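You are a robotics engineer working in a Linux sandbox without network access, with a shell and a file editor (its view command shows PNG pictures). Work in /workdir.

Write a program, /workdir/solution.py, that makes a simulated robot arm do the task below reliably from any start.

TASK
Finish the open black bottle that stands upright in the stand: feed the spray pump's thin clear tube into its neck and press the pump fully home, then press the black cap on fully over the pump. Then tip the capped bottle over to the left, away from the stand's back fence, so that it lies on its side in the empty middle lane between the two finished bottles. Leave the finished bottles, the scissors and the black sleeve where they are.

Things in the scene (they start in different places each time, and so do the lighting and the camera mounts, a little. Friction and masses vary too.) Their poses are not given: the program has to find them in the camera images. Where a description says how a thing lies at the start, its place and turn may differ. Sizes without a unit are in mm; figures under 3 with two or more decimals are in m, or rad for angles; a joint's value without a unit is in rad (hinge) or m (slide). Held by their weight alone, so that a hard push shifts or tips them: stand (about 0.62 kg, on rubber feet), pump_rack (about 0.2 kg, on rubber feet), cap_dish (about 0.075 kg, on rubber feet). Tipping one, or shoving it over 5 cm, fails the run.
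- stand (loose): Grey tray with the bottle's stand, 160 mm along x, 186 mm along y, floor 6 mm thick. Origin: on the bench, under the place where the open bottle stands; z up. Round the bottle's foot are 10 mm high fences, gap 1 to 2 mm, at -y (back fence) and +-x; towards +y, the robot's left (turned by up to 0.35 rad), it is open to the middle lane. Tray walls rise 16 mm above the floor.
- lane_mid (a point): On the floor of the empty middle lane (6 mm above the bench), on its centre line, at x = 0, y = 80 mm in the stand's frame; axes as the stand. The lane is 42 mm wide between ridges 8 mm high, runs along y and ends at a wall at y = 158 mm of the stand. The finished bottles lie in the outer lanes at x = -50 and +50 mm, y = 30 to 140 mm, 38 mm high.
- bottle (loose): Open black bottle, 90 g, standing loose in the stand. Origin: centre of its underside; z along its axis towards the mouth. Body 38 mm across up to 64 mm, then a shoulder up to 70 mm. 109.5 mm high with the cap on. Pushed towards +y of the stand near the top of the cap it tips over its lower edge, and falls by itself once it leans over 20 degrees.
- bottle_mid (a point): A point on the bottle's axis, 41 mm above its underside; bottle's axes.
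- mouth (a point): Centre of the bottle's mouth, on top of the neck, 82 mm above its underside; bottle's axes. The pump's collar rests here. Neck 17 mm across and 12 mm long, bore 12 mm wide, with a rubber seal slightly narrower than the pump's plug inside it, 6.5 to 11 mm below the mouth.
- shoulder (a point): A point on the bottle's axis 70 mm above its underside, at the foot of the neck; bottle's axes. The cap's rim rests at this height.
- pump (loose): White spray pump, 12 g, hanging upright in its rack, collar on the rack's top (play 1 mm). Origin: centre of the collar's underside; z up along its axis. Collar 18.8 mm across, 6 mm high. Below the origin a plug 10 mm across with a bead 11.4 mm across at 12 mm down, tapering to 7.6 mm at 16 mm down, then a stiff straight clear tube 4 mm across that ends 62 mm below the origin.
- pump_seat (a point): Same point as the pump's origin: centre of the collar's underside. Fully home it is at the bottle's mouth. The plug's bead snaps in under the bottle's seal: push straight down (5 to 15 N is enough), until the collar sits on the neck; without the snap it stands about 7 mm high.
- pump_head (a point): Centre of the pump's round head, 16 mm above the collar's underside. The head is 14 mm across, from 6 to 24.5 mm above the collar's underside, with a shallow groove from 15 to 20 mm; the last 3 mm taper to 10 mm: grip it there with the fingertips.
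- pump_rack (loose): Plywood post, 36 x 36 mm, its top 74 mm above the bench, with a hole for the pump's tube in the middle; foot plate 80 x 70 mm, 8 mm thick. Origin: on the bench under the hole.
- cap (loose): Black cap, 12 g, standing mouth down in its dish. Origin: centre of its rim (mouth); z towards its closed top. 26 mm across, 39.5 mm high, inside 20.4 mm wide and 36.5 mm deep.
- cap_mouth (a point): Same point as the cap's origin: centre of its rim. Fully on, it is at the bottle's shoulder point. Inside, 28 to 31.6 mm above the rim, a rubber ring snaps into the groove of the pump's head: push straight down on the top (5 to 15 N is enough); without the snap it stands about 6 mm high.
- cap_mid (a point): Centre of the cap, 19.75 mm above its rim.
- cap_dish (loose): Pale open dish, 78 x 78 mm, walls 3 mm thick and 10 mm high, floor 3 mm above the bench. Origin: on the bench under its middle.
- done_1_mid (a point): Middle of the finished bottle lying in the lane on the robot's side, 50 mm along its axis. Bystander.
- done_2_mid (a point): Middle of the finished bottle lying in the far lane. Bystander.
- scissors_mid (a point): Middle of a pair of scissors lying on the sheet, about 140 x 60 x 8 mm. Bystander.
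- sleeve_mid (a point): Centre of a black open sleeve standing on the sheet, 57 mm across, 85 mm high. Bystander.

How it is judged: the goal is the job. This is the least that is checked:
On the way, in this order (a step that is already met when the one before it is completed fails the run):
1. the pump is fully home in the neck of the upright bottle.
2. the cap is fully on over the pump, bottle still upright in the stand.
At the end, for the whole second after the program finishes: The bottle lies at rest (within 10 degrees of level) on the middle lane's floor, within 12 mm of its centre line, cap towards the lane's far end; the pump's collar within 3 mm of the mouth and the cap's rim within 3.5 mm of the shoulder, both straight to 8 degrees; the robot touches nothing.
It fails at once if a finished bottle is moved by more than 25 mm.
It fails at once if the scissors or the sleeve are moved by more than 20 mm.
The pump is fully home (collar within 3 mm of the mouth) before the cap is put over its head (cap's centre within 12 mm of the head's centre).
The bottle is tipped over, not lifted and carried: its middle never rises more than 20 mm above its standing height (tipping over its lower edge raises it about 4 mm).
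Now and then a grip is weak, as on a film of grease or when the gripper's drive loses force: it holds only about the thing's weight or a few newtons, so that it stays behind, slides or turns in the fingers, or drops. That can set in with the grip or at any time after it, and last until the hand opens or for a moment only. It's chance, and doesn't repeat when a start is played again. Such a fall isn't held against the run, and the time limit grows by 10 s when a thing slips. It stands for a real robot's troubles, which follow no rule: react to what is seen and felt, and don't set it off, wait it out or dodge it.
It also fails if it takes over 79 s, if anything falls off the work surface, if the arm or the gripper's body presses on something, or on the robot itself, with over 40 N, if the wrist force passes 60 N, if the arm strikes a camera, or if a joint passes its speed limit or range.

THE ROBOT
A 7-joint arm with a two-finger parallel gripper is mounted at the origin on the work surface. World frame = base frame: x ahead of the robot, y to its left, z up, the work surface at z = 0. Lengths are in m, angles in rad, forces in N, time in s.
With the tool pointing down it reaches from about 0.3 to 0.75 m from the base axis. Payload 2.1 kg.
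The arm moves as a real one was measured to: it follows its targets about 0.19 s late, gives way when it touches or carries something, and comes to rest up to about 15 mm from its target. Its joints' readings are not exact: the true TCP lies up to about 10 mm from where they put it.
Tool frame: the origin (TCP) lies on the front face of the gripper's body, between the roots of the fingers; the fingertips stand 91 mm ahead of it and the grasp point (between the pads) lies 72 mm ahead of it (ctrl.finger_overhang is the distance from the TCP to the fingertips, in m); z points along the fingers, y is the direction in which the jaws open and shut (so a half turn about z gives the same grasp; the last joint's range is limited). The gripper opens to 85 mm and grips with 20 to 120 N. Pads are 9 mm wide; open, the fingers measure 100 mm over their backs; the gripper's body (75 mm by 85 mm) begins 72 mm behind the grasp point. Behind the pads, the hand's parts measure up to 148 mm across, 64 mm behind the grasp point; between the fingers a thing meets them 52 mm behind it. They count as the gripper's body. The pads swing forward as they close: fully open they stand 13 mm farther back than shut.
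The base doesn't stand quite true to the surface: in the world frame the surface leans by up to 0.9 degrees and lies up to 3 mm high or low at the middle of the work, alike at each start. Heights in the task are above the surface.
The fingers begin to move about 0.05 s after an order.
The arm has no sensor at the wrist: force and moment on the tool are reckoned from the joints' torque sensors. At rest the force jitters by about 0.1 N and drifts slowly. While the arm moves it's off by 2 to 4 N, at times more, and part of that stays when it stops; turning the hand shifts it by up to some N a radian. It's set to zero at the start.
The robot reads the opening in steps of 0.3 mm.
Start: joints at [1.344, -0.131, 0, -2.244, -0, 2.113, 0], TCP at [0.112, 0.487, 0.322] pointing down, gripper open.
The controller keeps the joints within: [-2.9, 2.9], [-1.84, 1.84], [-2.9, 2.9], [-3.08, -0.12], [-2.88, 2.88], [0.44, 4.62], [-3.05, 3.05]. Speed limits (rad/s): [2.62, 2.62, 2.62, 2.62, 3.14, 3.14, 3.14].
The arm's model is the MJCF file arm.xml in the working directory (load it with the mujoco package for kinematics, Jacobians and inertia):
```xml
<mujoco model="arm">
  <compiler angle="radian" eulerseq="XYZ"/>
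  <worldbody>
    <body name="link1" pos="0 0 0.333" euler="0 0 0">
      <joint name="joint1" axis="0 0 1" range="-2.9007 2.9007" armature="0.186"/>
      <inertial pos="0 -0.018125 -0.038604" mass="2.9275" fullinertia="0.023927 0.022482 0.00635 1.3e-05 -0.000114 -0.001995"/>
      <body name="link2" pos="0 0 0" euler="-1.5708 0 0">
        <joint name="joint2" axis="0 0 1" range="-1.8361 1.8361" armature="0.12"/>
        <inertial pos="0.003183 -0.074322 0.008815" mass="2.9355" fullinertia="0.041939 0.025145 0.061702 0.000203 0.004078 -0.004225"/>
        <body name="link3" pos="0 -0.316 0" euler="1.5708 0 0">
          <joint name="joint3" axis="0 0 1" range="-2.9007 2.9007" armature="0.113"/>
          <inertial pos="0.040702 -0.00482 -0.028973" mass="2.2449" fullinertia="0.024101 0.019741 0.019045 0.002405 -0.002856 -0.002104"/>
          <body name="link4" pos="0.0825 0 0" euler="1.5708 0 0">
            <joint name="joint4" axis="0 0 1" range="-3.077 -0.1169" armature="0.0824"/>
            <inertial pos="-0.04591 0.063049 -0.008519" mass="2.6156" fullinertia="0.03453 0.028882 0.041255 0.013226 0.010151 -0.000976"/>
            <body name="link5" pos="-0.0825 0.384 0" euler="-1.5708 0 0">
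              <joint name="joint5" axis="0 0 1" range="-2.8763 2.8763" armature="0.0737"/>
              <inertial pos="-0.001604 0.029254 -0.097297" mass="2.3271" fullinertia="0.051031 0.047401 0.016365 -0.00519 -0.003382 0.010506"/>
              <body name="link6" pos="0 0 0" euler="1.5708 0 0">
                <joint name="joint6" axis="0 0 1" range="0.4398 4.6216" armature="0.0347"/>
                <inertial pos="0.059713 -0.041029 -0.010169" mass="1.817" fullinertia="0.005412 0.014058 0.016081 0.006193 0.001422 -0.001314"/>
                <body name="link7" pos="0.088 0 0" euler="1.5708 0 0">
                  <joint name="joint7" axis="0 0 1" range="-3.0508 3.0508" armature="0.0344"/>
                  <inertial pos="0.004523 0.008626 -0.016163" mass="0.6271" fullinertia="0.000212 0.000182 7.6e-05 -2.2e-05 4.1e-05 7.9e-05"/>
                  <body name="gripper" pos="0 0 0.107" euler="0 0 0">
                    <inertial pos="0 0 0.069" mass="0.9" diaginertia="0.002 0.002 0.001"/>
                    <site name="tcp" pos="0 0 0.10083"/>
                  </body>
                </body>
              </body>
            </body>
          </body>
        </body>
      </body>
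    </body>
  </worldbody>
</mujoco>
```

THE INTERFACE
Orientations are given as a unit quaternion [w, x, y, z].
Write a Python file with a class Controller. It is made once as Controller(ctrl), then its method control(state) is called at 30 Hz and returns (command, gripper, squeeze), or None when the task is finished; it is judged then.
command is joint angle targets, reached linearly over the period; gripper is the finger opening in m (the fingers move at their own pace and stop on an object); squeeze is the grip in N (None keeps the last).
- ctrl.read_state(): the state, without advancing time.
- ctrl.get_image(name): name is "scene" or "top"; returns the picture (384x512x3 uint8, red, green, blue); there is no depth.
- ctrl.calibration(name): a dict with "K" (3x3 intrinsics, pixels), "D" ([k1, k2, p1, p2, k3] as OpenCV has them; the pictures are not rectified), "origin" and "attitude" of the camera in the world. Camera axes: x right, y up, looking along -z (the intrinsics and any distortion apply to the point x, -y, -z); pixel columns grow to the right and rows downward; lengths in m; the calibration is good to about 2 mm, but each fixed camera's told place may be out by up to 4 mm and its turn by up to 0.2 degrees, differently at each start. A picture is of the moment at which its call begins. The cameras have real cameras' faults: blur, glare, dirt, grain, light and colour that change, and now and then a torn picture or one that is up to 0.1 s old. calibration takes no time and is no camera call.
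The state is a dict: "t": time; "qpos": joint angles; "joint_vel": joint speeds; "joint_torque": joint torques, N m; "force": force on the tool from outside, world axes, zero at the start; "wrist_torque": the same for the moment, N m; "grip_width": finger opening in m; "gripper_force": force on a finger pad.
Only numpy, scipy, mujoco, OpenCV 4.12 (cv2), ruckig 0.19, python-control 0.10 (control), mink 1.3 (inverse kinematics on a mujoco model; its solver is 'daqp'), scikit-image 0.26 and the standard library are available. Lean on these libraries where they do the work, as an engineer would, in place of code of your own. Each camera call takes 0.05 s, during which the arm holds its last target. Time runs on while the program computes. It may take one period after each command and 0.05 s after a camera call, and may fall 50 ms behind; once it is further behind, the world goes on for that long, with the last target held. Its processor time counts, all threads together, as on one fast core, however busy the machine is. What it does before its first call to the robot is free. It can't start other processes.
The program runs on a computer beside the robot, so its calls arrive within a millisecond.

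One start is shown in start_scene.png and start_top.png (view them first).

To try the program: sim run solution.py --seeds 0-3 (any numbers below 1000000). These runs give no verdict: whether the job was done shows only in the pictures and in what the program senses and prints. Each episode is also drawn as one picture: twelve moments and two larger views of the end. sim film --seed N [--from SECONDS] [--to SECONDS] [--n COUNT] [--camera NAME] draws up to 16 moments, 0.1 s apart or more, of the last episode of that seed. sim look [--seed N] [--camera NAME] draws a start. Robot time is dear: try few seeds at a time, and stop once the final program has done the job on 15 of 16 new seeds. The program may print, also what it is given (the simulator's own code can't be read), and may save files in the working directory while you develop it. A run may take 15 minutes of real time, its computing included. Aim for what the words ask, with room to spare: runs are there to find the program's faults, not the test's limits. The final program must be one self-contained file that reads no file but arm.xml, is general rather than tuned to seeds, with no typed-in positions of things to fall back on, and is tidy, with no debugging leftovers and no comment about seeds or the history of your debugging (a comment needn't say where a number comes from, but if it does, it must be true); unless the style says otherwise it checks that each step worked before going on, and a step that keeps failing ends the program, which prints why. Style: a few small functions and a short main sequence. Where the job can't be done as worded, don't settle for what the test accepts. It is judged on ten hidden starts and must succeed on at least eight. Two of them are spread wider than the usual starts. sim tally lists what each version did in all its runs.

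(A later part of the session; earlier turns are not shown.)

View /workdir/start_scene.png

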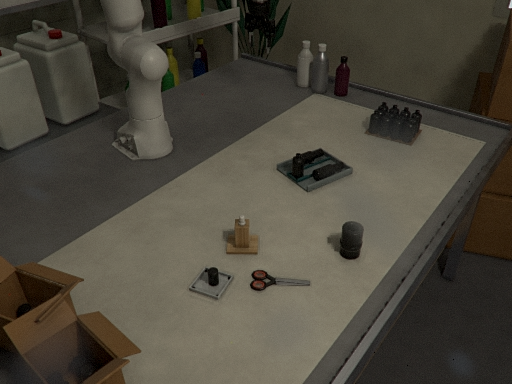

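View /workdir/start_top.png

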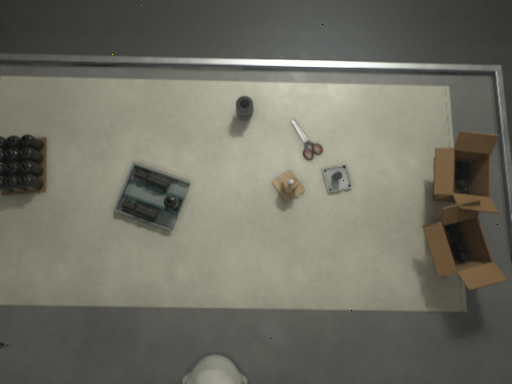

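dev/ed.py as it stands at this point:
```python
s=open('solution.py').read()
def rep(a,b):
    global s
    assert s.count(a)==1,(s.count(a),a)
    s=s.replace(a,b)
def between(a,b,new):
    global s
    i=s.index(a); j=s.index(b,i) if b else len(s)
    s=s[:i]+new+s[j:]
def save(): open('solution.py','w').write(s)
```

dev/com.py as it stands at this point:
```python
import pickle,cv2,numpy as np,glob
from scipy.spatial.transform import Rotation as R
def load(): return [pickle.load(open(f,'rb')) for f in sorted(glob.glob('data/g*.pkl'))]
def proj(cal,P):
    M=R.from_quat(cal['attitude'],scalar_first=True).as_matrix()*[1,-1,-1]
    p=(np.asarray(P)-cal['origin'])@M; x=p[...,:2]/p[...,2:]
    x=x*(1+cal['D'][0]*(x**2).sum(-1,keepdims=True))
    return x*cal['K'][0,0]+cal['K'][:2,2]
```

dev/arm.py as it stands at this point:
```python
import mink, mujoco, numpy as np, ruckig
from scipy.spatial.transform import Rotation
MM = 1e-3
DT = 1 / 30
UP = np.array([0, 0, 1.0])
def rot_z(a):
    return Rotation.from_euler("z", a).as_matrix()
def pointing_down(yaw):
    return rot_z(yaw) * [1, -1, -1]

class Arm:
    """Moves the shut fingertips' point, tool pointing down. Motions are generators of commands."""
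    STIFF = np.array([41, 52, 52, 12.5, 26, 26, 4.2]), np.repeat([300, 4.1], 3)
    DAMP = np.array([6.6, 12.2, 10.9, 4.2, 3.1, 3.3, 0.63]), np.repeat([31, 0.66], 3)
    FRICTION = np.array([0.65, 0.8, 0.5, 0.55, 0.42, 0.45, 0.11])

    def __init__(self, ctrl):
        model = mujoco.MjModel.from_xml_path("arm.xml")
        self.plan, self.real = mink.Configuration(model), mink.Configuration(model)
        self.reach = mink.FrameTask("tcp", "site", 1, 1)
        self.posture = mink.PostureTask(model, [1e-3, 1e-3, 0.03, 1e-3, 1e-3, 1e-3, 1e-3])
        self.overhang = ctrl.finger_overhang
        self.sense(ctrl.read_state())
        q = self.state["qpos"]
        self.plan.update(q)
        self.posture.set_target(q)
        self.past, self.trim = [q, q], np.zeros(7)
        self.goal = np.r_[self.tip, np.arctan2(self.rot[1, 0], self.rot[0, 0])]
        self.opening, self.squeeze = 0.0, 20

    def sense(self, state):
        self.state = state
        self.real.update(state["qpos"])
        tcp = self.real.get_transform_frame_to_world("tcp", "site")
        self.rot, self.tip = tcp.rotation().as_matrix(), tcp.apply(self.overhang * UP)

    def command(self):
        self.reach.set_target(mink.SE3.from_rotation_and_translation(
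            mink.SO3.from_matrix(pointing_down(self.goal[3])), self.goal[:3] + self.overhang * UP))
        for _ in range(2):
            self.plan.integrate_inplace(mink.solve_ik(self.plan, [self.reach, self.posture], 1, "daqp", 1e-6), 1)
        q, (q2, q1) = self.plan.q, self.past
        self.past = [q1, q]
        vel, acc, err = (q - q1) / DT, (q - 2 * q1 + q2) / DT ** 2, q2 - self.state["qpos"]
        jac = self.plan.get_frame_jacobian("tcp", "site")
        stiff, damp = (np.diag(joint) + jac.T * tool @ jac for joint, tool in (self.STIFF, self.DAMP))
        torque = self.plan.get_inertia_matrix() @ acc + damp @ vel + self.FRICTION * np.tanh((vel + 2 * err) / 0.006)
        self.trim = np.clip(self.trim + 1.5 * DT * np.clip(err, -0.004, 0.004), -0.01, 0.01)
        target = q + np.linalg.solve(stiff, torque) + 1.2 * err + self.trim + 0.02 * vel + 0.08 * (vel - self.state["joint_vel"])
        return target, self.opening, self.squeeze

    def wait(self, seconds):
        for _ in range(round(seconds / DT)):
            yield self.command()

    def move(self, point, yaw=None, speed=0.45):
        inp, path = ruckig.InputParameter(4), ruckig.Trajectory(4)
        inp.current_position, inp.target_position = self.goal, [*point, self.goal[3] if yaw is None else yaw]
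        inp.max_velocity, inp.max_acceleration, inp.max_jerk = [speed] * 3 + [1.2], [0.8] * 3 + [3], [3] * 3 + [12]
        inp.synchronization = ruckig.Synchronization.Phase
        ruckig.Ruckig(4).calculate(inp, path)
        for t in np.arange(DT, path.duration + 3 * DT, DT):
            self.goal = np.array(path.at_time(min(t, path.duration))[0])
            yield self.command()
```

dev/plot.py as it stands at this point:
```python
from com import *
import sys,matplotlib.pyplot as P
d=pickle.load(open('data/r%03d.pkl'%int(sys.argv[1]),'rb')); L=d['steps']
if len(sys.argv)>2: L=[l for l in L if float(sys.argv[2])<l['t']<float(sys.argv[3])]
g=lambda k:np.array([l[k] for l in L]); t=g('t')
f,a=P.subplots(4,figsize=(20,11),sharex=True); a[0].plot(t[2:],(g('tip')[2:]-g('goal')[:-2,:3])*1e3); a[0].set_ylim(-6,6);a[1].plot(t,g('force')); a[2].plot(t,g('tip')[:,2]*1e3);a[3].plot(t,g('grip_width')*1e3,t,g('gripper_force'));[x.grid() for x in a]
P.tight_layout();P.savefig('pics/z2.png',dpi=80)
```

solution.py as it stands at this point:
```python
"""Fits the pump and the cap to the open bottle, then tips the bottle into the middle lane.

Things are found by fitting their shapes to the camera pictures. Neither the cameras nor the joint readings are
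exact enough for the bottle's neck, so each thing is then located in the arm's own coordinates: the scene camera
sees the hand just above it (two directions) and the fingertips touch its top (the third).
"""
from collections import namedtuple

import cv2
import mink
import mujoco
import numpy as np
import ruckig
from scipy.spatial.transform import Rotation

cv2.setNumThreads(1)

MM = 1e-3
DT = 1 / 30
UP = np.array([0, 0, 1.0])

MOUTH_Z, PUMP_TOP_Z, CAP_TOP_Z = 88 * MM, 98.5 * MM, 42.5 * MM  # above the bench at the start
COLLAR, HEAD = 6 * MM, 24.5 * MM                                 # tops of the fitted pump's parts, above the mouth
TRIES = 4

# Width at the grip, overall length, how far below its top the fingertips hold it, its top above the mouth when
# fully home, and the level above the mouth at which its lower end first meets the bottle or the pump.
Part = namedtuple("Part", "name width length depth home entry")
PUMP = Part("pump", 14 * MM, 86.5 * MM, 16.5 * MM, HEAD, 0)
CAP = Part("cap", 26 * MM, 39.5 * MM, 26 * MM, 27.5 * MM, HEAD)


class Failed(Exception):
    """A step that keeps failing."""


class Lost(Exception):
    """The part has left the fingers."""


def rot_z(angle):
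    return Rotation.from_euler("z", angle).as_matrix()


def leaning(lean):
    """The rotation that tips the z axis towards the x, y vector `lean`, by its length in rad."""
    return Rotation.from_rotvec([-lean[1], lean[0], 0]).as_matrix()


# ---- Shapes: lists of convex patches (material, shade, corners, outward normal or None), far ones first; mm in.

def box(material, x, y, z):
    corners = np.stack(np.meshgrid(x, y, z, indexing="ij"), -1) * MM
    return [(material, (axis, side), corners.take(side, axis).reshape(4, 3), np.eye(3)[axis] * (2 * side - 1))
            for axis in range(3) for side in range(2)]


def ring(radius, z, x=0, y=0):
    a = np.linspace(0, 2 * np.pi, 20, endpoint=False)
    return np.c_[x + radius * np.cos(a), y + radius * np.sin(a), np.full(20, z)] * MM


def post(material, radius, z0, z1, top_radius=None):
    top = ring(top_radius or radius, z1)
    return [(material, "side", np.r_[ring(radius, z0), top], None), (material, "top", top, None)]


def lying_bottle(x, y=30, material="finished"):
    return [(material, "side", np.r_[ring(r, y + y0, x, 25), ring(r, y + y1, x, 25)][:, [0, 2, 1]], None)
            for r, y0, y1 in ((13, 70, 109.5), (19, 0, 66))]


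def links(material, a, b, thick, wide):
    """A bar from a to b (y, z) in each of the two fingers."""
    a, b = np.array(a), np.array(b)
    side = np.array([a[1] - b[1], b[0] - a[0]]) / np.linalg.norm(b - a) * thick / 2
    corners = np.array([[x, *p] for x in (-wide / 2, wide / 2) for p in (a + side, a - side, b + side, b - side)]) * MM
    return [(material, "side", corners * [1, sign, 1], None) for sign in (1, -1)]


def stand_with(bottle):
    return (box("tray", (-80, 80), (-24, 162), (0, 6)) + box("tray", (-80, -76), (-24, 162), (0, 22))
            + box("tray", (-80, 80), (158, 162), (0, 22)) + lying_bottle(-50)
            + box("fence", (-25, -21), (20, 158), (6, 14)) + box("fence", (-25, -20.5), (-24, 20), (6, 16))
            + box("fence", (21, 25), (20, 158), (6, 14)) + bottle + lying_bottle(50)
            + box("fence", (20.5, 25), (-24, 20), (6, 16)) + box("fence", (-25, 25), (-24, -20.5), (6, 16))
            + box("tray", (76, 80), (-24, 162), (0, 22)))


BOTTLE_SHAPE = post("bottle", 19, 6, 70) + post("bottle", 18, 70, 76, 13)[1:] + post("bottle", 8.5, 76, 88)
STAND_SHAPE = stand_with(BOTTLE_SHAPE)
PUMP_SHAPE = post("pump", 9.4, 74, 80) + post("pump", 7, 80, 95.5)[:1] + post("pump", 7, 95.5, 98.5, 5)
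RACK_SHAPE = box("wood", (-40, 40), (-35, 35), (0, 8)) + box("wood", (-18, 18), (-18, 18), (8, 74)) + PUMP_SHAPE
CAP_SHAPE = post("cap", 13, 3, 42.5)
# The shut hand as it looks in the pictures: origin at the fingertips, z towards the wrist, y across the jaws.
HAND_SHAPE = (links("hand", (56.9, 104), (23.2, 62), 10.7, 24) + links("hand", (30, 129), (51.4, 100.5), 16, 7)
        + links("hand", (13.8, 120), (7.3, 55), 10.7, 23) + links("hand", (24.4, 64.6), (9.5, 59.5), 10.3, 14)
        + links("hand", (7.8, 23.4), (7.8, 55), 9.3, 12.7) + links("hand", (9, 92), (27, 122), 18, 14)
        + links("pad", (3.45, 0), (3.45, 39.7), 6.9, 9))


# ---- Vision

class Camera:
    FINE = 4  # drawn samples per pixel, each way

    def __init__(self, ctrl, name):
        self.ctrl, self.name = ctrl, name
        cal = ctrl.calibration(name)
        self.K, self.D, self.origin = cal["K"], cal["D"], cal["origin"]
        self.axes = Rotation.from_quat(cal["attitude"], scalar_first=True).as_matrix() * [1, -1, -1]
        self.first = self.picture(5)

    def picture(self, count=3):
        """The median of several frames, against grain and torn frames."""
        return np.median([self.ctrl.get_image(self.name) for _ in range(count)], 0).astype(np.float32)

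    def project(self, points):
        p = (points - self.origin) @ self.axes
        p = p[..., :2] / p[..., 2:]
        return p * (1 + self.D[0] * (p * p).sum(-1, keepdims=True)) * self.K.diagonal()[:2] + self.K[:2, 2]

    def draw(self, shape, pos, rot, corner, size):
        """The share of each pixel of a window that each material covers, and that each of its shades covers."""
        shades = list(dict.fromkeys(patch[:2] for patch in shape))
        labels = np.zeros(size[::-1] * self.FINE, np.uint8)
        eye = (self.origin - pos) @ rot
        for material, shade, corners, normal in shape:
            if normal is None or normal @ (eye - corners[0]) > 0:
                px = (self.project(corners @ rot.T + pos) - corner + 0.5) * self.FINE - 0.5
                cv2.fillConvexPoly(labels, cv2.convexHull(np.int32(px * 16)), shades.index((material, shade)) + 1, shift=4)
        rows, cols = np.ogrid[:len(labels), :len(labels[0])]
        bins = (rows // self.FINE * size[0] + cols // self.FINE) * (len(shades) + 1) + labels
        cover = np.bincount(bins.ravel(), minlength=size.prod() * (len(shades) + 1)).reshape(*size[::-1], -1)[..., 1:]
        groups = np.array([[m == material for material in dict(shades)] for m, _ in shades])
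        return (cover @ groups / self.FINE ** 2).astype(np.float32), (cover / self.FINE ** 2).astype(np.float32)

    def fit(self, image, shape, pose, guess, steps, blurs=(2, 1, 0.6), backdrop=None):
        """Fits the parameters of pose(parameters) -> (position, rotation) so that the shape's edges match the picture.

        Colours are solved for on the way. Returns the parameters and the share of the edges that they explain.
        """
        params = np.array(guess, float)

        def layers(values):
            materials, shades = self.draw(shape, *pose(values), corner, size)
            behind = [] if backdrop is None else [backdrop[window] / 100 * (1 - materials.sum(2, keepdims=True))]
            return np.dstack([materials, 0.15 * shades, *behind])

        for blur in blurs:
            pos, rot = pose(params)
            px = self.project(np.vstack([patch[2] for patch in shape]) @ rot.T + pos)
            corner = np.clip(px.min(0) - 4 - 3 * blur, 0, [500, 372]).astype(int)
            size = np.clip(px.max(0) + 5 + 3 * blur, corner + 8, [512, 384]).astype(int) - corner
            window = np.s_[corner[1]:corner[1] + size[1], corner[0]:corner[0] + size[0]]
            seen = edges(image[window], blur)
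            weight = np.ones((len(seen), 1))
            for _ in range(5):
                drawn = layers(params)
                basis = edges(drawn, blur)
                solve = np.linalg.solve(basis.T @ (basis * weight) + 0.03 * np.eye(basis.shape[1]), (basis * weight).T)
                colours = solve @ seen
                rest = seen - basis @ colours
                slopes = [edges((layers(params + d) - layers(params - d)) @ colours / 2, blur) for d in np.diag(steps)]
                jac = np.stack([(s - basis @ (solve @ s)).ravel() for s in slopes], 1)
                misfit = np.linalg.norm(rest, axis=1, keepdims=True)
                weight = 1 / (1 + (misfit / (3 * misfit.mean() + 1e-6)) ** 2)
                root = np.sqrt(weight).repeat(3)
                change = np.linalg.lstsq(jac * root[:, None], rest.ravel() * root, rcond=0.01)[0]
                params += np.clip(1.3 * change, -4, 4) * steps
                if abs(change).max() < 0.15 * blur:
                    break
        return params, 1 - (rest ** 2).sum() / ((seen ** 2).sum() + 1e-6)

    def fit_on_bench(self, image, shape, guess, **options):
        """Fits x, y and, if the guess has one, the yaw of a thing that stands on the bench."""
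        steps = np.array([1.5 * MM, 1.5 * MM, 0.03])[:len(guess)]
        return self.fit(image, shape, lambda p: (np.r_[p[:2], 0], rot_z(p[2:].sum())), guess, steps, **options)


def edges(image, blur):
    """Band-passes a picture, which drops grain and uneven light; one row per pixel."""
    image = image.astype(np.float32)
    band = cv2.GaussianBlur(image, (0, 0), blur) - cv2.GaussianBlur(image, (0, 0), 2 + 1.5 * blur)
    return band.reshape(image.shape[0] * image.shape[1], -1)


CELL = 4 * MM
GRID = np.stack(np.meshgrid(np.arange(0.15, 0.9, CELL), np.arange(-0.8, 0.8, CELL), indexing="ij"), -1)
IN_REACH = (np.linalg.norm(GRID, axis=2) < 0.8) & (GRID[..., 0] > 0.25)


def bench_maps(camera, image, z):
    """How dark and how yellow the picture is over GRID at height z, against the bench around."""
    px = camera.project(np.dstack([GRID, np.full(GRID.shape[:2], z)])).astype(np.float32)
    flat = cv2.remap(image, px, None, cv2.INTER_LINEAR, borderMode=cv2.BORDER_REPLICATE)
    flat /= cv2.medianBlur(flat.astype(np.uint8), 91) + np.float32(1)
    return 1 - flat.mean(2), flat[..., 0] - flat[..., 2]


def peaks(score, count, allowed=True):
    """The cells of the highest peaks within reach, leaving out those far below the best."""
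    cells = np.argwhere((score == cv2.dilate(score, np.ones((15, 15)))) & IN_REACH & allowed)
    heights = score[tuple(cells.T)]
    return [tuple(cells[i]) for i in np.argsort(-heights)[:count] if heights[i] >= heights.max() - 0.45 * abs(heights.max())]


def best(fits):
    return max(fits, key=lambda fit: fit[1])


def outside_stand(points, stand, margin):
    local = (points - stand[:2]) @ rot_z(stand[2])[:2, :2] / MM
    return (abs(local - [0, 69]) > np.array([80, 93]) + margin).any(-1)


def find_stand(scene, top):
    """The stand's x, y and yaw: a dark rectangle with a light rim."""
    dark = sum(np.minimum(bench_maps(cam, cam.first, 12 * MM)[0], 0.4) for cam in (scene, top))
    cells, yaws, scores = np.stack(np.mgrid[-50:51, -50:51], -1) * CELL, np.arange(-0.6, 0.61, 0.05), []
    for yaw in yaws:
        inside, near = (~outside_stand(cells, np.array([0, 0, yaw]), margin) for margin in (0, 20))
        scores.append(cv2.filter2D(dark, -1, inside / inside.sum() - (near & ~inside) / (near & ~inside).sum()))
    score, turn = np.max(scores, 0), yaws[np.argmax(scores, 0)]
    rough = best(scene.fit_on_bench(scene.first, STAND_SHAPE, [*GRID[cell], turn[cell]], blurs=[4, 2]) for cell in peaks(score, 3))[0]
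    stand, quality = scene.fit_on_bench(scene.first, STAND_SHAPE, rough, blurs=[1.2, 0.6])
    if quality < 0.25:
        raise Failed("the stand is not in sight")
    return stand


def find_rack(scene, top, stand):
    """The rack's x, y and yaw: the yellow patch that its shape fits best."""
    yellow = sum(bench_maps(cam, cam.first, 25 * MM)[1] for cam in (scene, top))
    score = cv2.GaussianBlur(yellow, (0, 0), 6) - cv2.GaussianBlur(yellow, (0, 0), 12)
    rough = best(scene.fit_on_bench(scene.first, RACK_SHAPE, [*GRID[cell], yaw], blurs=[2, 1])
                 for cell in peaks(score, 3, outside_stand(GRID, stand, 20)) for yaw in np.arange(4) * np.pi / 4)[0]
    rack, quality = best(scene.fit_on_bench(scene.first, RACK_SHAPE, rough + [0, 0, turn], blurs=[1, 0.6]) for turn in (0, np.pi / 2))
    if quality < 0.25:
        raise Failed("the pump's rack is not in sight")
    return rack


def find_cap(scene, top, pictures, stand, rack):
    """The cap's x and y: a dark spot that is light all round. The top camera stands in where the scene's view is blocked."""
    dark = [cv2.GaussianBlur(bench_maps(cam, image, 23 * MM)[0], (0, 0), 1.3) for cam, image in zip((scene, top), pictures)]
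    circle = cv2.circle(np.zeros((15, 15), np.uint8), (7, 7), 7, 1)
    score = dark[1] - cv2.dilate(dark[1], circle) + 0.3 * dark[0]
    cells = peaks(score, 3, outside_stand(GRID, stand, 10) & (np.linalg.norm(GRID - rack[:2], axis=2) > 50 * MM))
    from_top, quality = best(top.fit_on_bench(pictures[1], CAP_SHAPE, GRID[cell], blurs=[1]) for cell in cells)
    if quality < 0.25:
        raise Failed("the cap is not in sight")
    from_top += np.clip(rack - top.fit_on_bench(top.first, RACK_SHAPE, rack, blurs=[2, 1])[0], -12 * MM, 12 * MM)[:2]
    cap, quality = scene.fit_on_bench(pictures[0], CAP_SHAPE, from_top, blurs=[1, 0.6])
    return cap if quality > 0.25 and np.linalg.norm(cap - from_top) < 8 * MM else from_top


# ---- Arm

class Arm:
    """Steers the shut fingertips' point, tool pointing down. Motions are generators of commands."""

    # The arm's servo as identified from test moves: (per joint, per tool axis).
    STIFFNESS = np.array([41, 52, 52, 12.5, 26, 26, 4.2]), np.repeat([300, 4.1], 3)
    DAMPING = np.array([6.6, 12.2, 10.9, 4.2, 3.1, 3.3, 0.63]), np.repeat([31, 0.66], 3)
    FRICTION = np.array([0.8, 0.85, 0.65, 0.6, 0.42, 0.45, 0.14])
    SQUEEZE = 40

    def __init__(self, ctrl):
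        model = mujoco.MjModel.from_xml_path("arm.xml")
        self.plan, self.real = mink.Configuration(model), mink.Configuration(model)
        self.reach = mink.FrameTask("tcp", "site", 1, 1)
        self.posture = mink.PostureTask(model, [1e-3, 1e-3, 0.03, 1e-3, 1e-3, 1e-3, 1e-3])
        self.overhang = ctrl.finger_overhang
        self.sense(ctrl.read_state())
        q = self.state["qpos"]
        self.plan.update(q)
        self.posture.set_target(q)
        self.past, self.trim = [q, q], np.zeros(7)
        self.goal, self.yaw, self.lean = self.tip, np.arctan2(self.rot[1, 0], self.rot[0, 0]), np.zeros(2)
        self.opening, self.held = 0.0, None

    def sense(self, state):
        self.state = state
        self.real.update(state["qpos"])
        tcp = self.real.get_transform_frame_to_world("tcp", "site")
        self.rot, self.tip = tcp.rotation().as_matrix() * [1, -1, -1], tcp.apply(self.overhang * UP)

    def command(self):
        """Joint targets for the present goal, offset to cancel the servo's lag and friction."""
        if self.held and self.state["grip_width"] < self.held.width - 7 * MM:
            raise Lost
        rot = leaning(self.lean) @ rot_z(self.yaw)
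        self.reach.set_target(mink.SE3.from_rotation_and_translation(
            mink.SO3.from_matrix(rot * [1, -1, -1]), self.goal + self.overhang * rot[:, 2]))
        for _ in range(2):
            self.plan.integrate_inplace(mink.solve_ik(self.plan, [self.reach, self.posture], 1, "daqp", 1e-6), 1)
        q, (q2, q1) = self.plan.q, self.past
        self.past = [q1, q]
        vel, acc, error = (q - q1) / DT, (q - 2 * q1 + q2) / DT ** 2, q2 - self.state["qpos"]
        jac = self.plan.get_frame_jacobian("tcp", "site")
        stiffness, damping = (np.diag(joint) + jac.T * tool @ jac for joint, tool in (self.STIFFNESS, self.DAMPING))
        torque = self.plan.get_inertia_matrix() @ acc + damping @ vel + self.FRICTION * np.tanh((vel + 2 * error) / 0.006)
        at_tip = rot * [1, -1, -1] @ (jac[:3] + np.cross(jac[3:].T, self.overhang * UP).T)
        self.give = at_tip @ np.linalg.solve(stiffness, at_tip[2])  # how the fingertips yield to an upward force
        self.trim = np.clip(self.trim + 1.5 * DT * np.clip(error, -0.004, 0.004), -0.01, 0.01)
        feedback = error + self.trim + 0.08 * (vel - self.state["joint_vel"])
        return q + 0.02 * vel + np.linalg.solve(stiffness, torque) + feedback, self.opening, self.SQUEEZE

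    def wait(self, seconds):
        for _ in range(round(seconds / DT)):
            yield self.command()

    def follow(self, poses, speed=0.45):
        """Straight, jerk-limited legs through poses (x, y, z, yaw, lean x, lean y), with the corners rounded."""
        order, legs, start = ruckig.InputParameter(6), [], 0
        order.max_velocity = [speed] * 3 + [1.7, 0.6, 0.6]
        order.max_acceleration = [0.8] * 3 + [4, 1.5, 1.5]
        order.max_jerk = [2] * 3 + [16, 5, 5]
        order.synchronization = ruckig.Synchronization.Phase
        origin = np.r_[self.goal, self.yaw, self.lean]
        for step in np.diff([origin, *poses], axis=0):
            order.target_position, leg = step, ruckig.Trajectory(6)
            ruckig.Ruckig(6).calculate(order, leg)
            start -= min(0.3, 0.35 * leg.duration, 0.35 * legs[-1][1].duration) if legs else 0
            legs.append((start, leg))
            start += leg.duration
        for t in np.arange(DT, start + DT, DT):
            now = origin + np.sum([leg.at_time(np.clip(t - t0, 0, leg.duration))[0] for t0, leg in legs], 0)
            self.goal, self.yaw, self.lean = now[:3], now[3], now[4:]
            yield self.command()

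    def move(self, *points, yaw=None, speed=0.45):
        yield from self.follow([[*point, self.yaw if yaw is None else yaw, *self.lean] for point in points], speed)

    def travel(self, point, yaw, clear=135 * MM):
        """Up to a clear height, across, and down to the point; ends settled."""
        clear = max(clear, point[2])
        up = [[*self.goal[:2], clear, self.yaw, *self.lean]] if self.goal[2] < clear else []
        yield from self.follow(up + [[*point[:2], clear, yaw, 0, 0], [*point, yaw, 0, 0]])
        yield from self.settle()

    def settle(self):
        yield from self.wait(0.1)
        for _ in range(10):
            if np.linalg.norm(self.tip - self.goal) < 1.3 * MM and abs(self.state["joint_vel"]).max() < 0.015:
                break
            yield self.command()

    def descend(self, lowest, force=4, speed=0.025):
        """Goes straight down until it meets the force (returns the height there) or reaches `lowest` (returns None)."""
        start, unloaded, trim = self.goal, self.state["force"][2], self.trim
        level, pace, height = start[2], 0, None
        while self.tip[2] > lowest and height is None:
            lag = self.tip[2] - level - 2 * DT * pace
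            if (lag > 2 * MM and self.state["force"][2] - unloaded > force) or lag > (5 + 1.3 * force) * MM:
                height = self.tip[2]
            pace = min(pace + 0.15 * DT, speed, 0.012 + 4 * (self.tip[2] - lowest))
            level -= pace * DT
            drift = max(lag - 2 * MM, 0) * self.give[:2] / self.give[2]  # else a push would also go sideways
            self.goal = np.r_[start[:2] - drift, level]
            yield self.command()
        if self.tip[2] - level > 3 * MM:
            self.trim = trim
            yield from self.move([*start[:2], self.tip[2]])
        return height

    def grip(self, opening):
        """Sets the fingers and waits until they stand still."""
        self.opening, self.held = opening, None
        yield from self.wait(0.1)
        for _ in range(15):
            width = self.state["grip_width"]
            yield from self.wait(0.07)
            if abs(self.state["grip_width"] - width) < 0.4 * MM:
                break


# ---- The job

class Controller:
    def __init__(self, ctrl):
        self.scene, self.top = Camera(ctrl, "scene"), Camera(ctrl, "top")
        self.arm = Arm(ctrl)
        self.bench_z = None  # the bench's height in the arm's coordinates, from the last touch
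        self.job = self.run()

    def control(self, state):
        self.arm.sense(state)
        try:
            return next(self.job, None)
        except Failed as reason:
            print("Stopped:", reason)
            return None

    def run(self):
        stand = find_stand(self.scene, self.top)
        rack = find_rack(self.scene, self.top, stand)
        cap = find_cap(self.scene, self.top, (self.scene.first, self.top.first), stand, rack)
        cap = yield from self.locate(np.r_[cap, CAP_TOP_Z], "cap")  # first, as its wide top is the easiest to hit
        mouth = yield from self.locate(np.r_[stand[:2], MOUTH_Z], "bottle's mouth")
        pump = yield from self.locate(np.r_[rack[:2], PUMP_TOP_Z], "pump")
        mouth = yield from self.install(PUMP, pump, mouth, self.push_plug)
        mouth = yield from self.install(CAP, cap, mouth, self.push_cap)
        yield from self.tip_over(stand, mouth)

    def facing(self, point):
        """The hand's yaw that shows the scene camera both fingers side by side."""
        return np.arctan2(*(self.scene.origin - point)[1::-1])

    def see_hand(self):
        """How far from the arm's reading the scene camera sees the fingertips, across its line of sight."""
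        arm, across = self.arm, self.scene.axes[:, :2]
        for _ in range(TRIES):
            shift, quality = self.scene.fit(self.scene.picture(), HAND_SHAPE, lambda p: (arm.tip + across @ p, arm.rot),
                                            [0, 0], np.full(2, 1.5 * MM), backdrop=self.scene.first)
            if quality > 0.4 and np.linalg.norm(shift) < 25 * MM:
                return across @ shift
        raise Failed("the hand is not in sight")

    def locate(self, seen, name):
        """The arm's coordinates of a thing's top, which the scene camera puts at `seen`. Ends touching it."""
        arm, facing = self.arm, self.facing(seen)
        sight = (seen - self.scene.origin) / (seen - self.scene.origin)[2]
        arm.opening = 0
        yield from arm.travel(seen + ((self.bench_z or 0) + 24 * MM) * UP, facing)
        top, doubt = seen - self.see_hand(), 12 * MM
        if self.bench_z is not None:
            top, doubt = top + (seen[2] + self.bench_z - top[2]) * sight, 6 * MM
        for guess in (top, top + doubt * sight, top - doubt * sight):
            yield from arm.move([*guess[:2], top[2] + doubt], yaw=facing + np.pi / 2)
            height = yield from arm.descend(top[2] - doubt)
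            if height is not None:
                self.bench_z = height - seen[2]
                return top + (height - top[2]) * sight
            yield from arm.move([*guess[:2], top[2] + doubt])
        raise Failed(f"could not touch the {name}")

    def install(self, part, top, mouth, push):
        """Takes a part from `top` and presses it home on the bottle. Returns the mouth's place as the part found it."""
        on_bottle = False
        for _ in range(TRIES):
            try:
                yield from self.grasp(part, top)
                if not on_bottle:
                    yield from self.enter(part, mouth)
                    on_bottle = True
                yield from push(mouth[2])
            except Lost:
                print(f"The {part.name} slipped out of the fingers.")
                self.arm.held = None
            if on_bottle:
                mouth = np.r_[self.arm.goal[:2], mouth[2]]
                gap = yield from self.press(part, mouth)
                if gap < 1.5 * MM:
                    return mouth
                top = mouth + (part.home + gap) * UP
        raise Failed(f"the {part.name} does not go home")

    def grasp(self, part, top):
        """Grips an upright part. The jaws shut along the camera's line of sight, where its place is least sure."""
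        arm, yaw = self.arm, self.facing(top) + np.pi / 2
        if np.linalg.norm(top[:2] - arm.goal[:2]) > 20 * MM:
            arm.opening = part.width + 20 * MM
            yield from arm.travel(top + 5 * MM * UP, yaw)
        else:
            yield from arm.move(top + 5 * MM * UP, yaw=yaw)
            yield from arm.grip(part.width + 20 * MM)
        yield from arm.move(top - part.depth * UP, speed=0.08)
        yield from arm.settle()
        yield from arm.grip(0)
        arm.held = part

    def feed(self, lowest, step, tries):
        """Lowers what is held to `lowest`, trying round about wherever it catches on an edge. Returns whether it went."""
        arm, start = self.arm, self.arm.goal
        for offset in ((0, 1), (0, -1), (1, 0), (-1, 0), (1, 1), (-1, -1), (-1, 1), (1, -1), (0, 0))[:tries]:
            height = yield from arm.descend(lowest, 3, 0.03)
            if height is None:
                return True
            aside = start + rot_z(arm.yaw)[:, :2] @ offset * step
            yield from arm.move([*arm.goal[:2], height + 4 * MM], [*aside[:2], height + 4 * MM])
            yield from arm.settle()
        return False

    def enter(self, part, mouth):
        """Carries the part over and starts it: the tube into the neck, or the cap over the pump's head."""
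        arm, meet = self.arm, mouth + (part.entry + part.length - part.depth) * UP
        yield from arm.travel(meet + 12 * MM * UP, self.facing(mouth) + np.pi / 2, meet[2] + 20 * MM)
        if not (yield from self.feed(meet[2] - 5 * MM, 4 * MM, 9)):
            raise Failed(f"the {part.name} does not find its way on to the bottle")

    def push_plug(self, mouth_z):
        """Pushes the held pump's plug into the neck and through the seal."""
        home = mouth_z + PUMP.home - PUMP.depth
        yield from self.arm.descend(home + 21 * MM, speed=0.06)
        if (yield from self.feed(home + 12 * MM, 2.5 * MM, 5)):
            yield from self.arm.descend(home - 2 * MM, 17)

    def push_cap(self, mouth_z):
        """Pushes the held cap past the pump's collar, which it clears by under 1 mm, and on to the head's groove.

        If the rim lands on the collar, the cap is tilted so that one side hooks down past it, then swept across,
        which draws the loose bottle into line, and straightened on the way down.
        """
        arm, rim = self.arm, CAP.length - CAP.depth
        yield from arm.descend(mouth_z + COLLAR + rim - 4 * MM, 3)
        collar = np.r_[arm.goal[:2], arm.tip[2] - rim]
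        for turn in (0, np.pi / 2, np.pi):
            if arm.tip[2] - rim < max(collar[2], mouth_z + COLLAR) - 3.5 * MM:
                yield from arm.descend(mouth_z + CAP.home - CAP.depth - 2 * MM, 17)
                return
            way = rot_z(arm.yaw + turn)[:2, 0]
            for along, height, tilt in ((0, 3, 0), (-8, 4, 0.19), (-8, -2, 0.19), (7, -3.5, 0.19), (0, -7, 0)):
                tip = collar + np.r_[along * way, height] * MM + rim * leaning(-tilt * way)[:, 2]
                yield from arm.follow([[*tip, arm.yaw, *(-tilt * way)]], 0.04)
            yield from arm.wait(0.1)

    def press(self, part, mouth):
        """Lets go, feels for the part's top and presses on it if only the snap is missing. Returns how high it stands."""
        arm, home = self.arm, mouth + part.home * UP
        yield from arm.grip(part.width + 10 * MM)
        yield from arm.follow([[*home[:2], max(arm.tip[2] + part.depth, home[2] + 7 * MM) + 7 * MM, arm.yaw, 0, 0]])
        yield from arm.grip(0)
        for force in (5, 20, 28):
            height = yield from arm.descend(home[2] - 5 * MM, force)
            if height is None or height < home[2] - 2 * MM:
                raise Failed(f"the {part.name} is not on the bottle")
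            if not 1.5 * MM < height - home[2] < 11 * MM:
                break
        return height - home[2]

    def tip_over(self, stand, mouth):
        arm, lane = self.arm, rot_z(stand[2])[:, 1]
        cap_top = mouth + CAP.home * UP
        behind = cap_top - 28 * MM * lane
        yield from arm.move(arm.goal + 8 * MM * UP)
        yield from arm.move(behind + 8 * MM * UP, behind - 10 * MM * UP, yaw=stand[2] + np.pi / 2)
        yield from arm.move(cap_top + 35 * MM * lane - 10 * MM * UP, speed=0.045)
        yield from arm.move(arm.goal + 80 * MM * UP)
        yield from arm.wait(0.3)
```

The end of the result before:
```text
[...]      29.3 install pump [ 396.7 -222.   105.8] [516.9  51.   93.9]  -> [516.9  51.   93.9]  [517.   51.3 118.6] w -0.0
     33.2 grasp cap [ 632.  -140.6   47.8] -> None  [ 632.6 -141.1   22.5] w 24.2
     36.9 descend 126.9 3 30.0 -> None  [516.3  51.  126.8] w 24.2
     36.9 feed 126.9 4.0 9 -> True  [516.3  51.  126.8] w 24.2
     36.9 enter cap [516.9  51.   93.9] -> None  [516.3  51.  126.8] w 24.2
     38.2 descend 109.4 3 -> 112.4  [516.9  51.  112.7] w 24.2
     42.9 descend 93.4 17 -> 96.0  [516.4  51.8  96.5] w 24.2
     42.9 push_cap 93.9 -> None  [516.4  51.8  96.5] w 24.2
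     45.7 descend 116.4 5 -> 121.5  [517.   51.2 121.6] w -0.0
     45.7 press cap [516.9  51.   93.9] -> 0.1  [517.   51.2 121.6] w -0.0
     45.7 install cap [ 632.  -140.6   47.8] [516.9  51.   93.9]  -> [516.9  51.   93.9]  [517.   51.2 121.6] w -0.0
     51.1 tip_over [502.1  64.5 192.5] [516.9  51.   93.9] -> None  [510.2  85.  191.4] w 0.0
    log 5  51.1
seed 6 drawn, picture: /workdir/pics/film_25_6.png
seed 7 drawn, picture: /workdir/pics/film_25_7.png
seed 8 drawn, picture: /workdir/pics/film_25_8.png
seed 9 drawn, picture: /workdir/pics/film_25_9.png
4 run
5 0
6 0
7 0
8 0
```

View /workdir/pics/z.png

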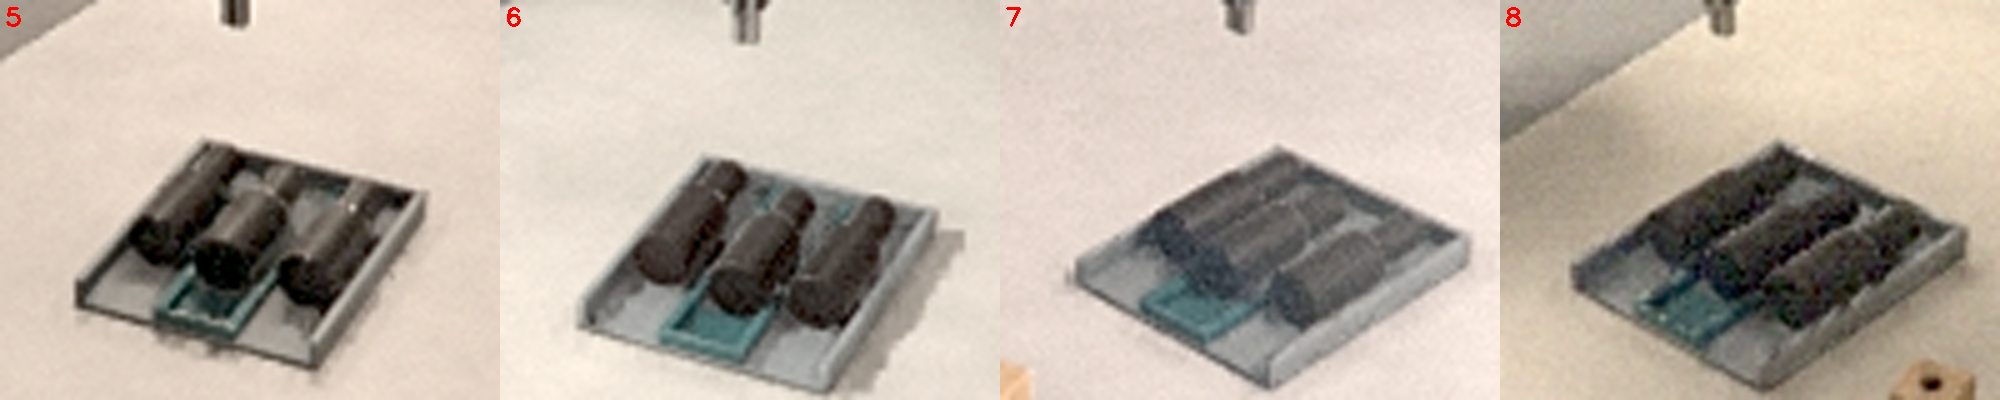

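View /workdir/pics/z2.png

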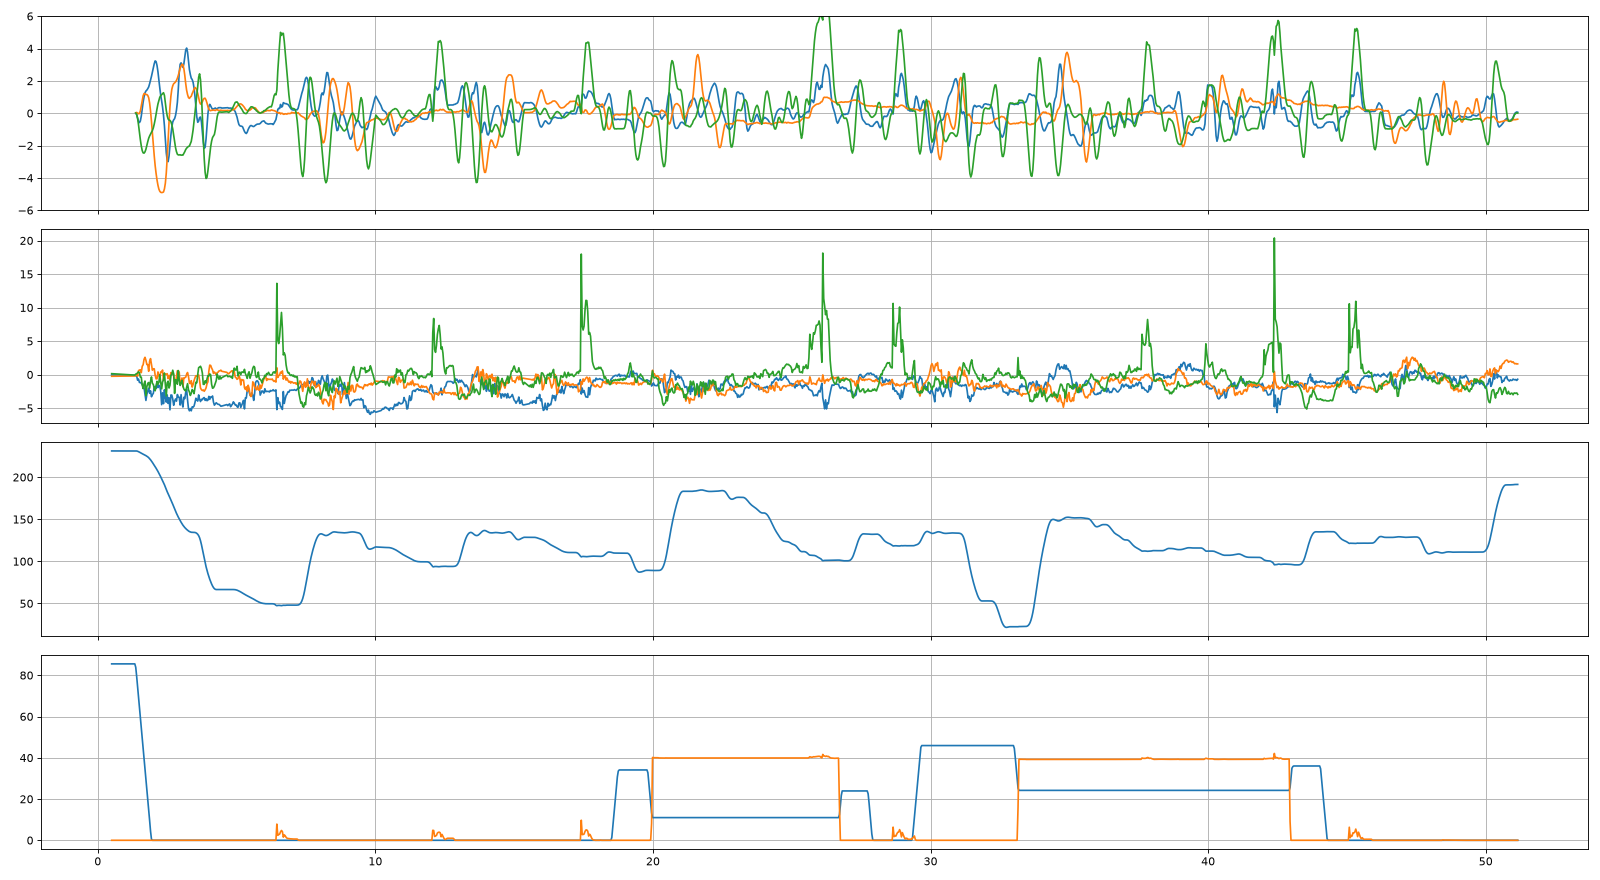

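```bash
cd /workdir; python - <<'E'
import sys; sys.path.insert(0,'dev')
from ed import *
between("# Width at the grip","class Failed",'''# width: at the grip; length: overall; depth: of the fingertips below its top; home: its top above the mouth when
# fully on; entry: the level above the mouth at which its lower end meets the opening; start: how far beyond that
# level it must go to be surely in.
Part = namedtuple("Part", "name width length depth home entry start")
PUMP = Part("pump", 14 * MM, 86.5 * MM, 16.5 * MM, HEAD, 0, 22 * MM)
CAP = Part("cap", 26 * MM, 39.5 * MM, 26 * MM, 27.5 * MM, HEAD, 5 * MM)


''')
rep('''        if self.held and self.state["grip_width"] < self.held.width - 7 * MM:
            raise Lost
''','')
rep("    SQUEEZE = 40\n","    SQUEEZE, HARD_SQUEEZE = 40, 100\n")
rep("self.opening, self.held = 0.0, None","self.opening, self.squeeze, self.holding = 0.0, self.SQUEEZE, False")
rep("self.opening, self.SQUEEZE\n","self.opening, self.squeeze\n")
rep('''tcp.apply(self.overhang * UP)
''','''tcp.apply(self.overhang * UP)

    def check_grip(self):
        """Squeezes harder if the grip feels weak. Returns False if what was held is gone."""
        if self.holding and self.state["gripper_force"] < self.SQUEEZE / 2:
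            self.squeeze = self.HARD_SQUEEZE
        return not (self.holding and self.state["grip_width"] < 3 * MM)
''')
between("        for t in np.arange(DT, start + DT, DT):","    def move(",'''        t, rate = 0, 1
        while t < start and rate > 0:
            rate -= 0 if self.check_grip() else 2 * DT  # brakes along the path if the part is gone
            t += rate * DT
            now = origin + np.sum([leg.at_time(np.clip(t - t0, 0, leg.duration))[0] for t0, leg in legs], 0)
            self.goal, self.yaw, self.lean = now[:3], now[3], now[4:]
            yield self.command()
        if not self.check_grip():
            raise Lost

''')
rep('''            lag = self.tip[2] - level''','''            if not self.check_grip():
                raise Lost
            lag = self.tip[2] - level''')
rep("self.opening, self.held = opening, None","self.opening, self.squeeze, self.holding = opening, self.SQUEEZE, False")
rep("arm.held = part","arm.holding = True")
between("        self.bench_z = None","    def control(",'''        self.rest = self.arm.goal, self.arm.yaw  # out of both cameras' way
        self.bench_z, self.doubt = 0, 13 * MM    # the bench's height in the arm's coordinates, and how unsure it is
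        self.stand = self.rack = None
        self.job = self.run()

''')
between("    def run(self)","    def facing(",'''    def run(self):
        self.stand = find_stand(self.scene, self.top)
        self.rack = find_rack(self.scene, self.top, self.stand)
        cap = yield from self.locate_cap(self.scene.first, self.top.first)  # first, as its wide top is the easiest to hit
        mouth = yield from self.locate(np.r_[self.stand[:2], MOUTH_Z], "bottle's mouth")
        pump = yield from self.locate_pump()
        mouth = yield from self.install(PUMP, pump, mouth, self.push_plug, self.locate_pump)
        mouth = yield from self.install(CAP, cap, mouth, self.push_cap, self.locate_cap)
        yield from self.tip_over(mouth)
        print("Done: the finished bottle lies in the middle lane.")

''')
between("    def locate(","    def grasp(",'''    def locate(self, seen, name):
        """The arm's coordinates of a thing's top, which the scene camera puts at `seen`. Ends touching it."""
        arm, facing, doubt = self.arm, self.facing(seen), self.doubt
        sight = (seen - self.scene.origin) / (seen - self.scene.origin)[2]
        arm.opening = 0
        yield from arm.travel(seen + (self.bench_z + doubt + 15 * MM) * UP, facing)
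        top = seen - self.see_hand()
        top += (seen[2] + self.bench_z - top[2]) * sight
        for guess in (top, top + 8 * MM * sight, top - 8 * MM * sight):
            yield from arm.move([*guess[:2], top[2] + doubt], yaw=facing + np.pi / 2)
            height = yield from arm.descend(top[2] - doubt)
            if height is not None:
                self.bench_z, self.doubt = height - seen[2], 7 * MM
                return top + (height - top[2]) * sight
            yield from arm.move([*guess[:2], top[2] + doubt])
        raise Failed(f"the {name} does not stand where it should")

    def locate_pump(self):
        return (yield from self.locate(np.r_[self.rack[:2], PUMP_TOP_Z], "pump"))

    def locate_cap(self, *pictures):
        if not pictures:
            yield from self.arm.travel(*self.rest)
            pictures = self.scene.picture(), self.top.picture()
        cap = find_cap(self.scene, self.top, pictures, self.stand, self.rack)
        return (yield from self.locate(np.r_[cap, CAP_TOP_Z], "cap"))

    def install(self, part, top, mouth, push, locate_again):
        """Takes a part from `top` and presses it home on the bottle. Returns the mouth's place as the part found it."""
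        arm, gap = self.arm, None  # how far above home the part stands, once it is on the bottle
        for _ in range(TRIES):
            try:
                yield from self.grasp(part, top)
                if gap is None:
                    yield from self.enter(part, mouth)
                yield from push(mouth[2])
                mouth = np.r_[arm.goal[:2], mouth[2]]
            except Lost:
                print(f"The {part.name} slipped out of the fingers.")
                arm.holding = False
            over_bottle = np.linalg.norm(arm.goal[:2] - mouth[:2]) < 15 * MM
            gap = (yield from self.press(part, mouth)) if over_bottle else None
            if gap is None:
                top = yield from locate_again()
            elif gap > 1.5 * MM:
                top = mouth + (part.home + gap) * UP
            else:
                return mouth
        raise Failed(f"the {part.name} does not go home")

''')
between("    def feed(","    def push_cap(",'''    def feed(self, edge, beyond, step, tries):
        """Lowers what is held `beyond` the level `edge`, trying round about while it catches. Returns whether it went."""
        arm, start = self.arm, self.arm.goal
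        for offset in SEARCH[:tries]:
            height = yield from arm.descend(edge - beyond, 3, 0.03)
            if height is None:
                return True
            aside, free = start + rot_z(arm.yaw)[:, :2] @ offset * step, max(height, edge) + 4 * MM
            yield from arm.move([*arm.goal[:2], free], [*aside[:2], free])
            yield from arm.settle()
        return False

    def enter(self, part, mouth):
        """Carries the part over and starts it: the tube into the neck, or the cap over the pump's head."""
        meet = mouth + (part.entry + part.length - part.depth) * UP
        yield from self.arm.travel(meet + 12 * MM * UP, self.facing(mouth) + np.pi / 2, meet[2] + 20 * MM)
        if not (yield from self.feed(meet[2], part.start, 4 * MM, len(SEARCH))):
            raise Failed(f"the {part.name} does not find its way on to the bottle")

    def push_plug(self, mouth_z):
        """Pushes the held pump's plug into the neck and through the seal."""
        home = mouth_z + PUMP.home - PUMP.depth
        yield from self.arm.descend(home + PLUG + 5 * MM, speed=0.05)
        if (yield from self.feed(home + PLUG, 4 * MM, 2.5 * MM, 5)):
            yield from self.arm.descend(home - 2 * MM, 17)

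''')
rep("TRIES = 4\n",'''PLUG = 16 * MM
TRIES = 4
SEARCH = (0, 1), (0, -1), (1, 0), (-1, 0), (0, 2), (0, -2), (1, 1), (-1, -1), (-1, 1), (1, -1), (0, 0)  # in the hand's x, y
''')
between("    def press(","",'''    def press(self, part, mouth):
        """Lets go, feels for the part's top and presses on it if only the snap is missing.

        Returns how far above home it then stands, or None if it is not on the bottle.
        """
        arm, home = self.arm, mouth + part.home * UP
        yield from arm.grip(part.width + 10 * MM)
        above = np.clip(arm.tip[2] + part.depth, home[2] + 7 * MM, home[2] + 22 * MM) + 7 * MM
        yield from arm.follow([[*home[:2], above, arm.yaw, 0, 0]])
        yield from arm.grip(0)
        for force in (5, 20, 28):
            height = yield from arm.descend(home[2] - 5 * MM, force)
            if height is None or height < home[2] - 1.8 * MM:
                return None
            if not 1.5 * MM < height - home[2] < 11 * MM:
                break
        return height - home[2]

    def tip_over(self, mouth):
        """Pushes the top of the cap along the lane with the flat of the shut fingertips until the bottle is seen lying."""
        arm, lane, cap_top = self.arm, rot_z(self.stand[2])[:, 1], mouth + CAP.home * UP
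        behind = cap_top - 28 * MM * lane
        for reach in (35 * MM, 50 * MM):
            yield from arm.move([*arm.goal[:2], cap_top[2] + 10 * MM], behind + 10 * MM * UP, yaw=self.stand[2] + np.pi / 2)
            yield from arm.move(behind - 10 * MM * UP)
            yield from arm.move(cap_top + reach * lane - 10 * MM * UP, speed=0.045)
            yield from arm.move(arm.goal + 90 * MM * UP)
            yield from arm.wait(0.3)
            if lies_in_lane(self.scene, self.stand):
                return
            yield from arm.move([*behind[:2], arm.goal[2]])
        raise Failed("the bottle does not lie in the middle lane")
''')
rep("# ---- Arm\n",'''def lies_in_lane(scene, stand):
    """Whether a bottle lying in the middle lane explains the picture better than one standing in the stand, or none."""
    image = scene.picture()
    lying, *others = (scene.fit_on_bench(image, stand_with(bottle), stand, blurs=[1])[1]
                      for bottle in (lying_bottle(0, 22), BOTTLE_SHAPE, []))
    return lying > max(others)


# ---- Arm
''')
rep('def lying_bottle(x, y=30, material="finished"):\n    return [(material,','def lying_bottle(x, y=30):\n    return [("finished",')
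rep("quality > 0.4 and","quality > 0.3 and")
save()
E
cat > dev/t4.py <<'E'
import sys; sys.path.insert(0,'.')
from com import *
import solution as S
np.set_printoptions(precision=2,suppress=True,linewidth=200)
class C:
    def __init__(s,d): s.d=d; s.k='first'
    def calibration(s,n): return s.d['cal'][n]
    def get_image(s,n): return s.d[s.k][n]
for k in sys.argv[1:]:
    d=pickle.load(open('data/r%03d.pkl'%int(k),'rb')); c=C(d); sc,tp=S.Camera(c,'scene'),S.Camera(c,'top'); st=S.find_stand(sc,tp); o=[]
    for c.k in('first','last'):
        im=sc.picture(); o+=[S.lies_in_lane(sc,st),np.array([sc.fit_on_bench(im,S.stand_with(b),st,blurs=[1])[1] for b in (S.lying_bottle(0,22),S.BOTTLE_SHAPE,[])])]
    L=d['steps']; cr=[(L[i+1]['tip']-L[i]['tip'])*1e3 for i in range(1,len(L)-1) if L[i+1]['t']-L[i]['t']>.12]
    print(k,*o,*cr[:3])
E
python dev/t4.py 1 2 3 4 5 6 7 8
```

```text
1 False [0.57 0.74 0.67] True [0.77 0.66 0.69] [-0.06 -0.11 -0.02] [-0.05 -0.06 -0.01] [-0.03 -0.04 -0.01]
2 False [0.49 0.63 0.58] True [0.53 0.5  0.5 ] [-0.08 -0.07  0.01] [-0.   -0.    0.01] [-0.01 -0.01 -0.01]
3 False [0.47 0.61 0.55] True [0.53 0.46 0.46] [-0.01 -0.02 -0.01] [0.   0.03 0.05] [-0.03 -0.07 -0.01]
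4 False [0.64 0.8  0.73] True [0.73 0.71 0.7 ] [-0.09 -0.09 -0.03] [-0.1  -0.01 -0.08] [ 0.01 -0.02 -0.  ]
5 False [0.64 0.78 0.7 ] True [0.73 0.69 0.72] [ 0.03 -0.    0.03] [-0.58 -0.1  -0.38] [-0.02 -0.    0.  ]
6 False [0.5  0.7  0.59] True [0.63 0.57 0.6 ] [-0.05 -0.11 -0.  ] [-0.13 -0.01  0.  ] [-0.08 -0.11  0.01]
7 False [0.67 0.79 0.75] True [0.77 0.74 0.73] [-0.13 -0.18 -0.03] [0.05 0.   0.12] [0.07 0.02 0.19]
8 False [0.58 0.71 0.67] True [0.68 0.59 0.59] [-0.08 -0.04 -0.04] [-0.14  0.06 -0.1 ] [0.02 0.02 0.02]
```

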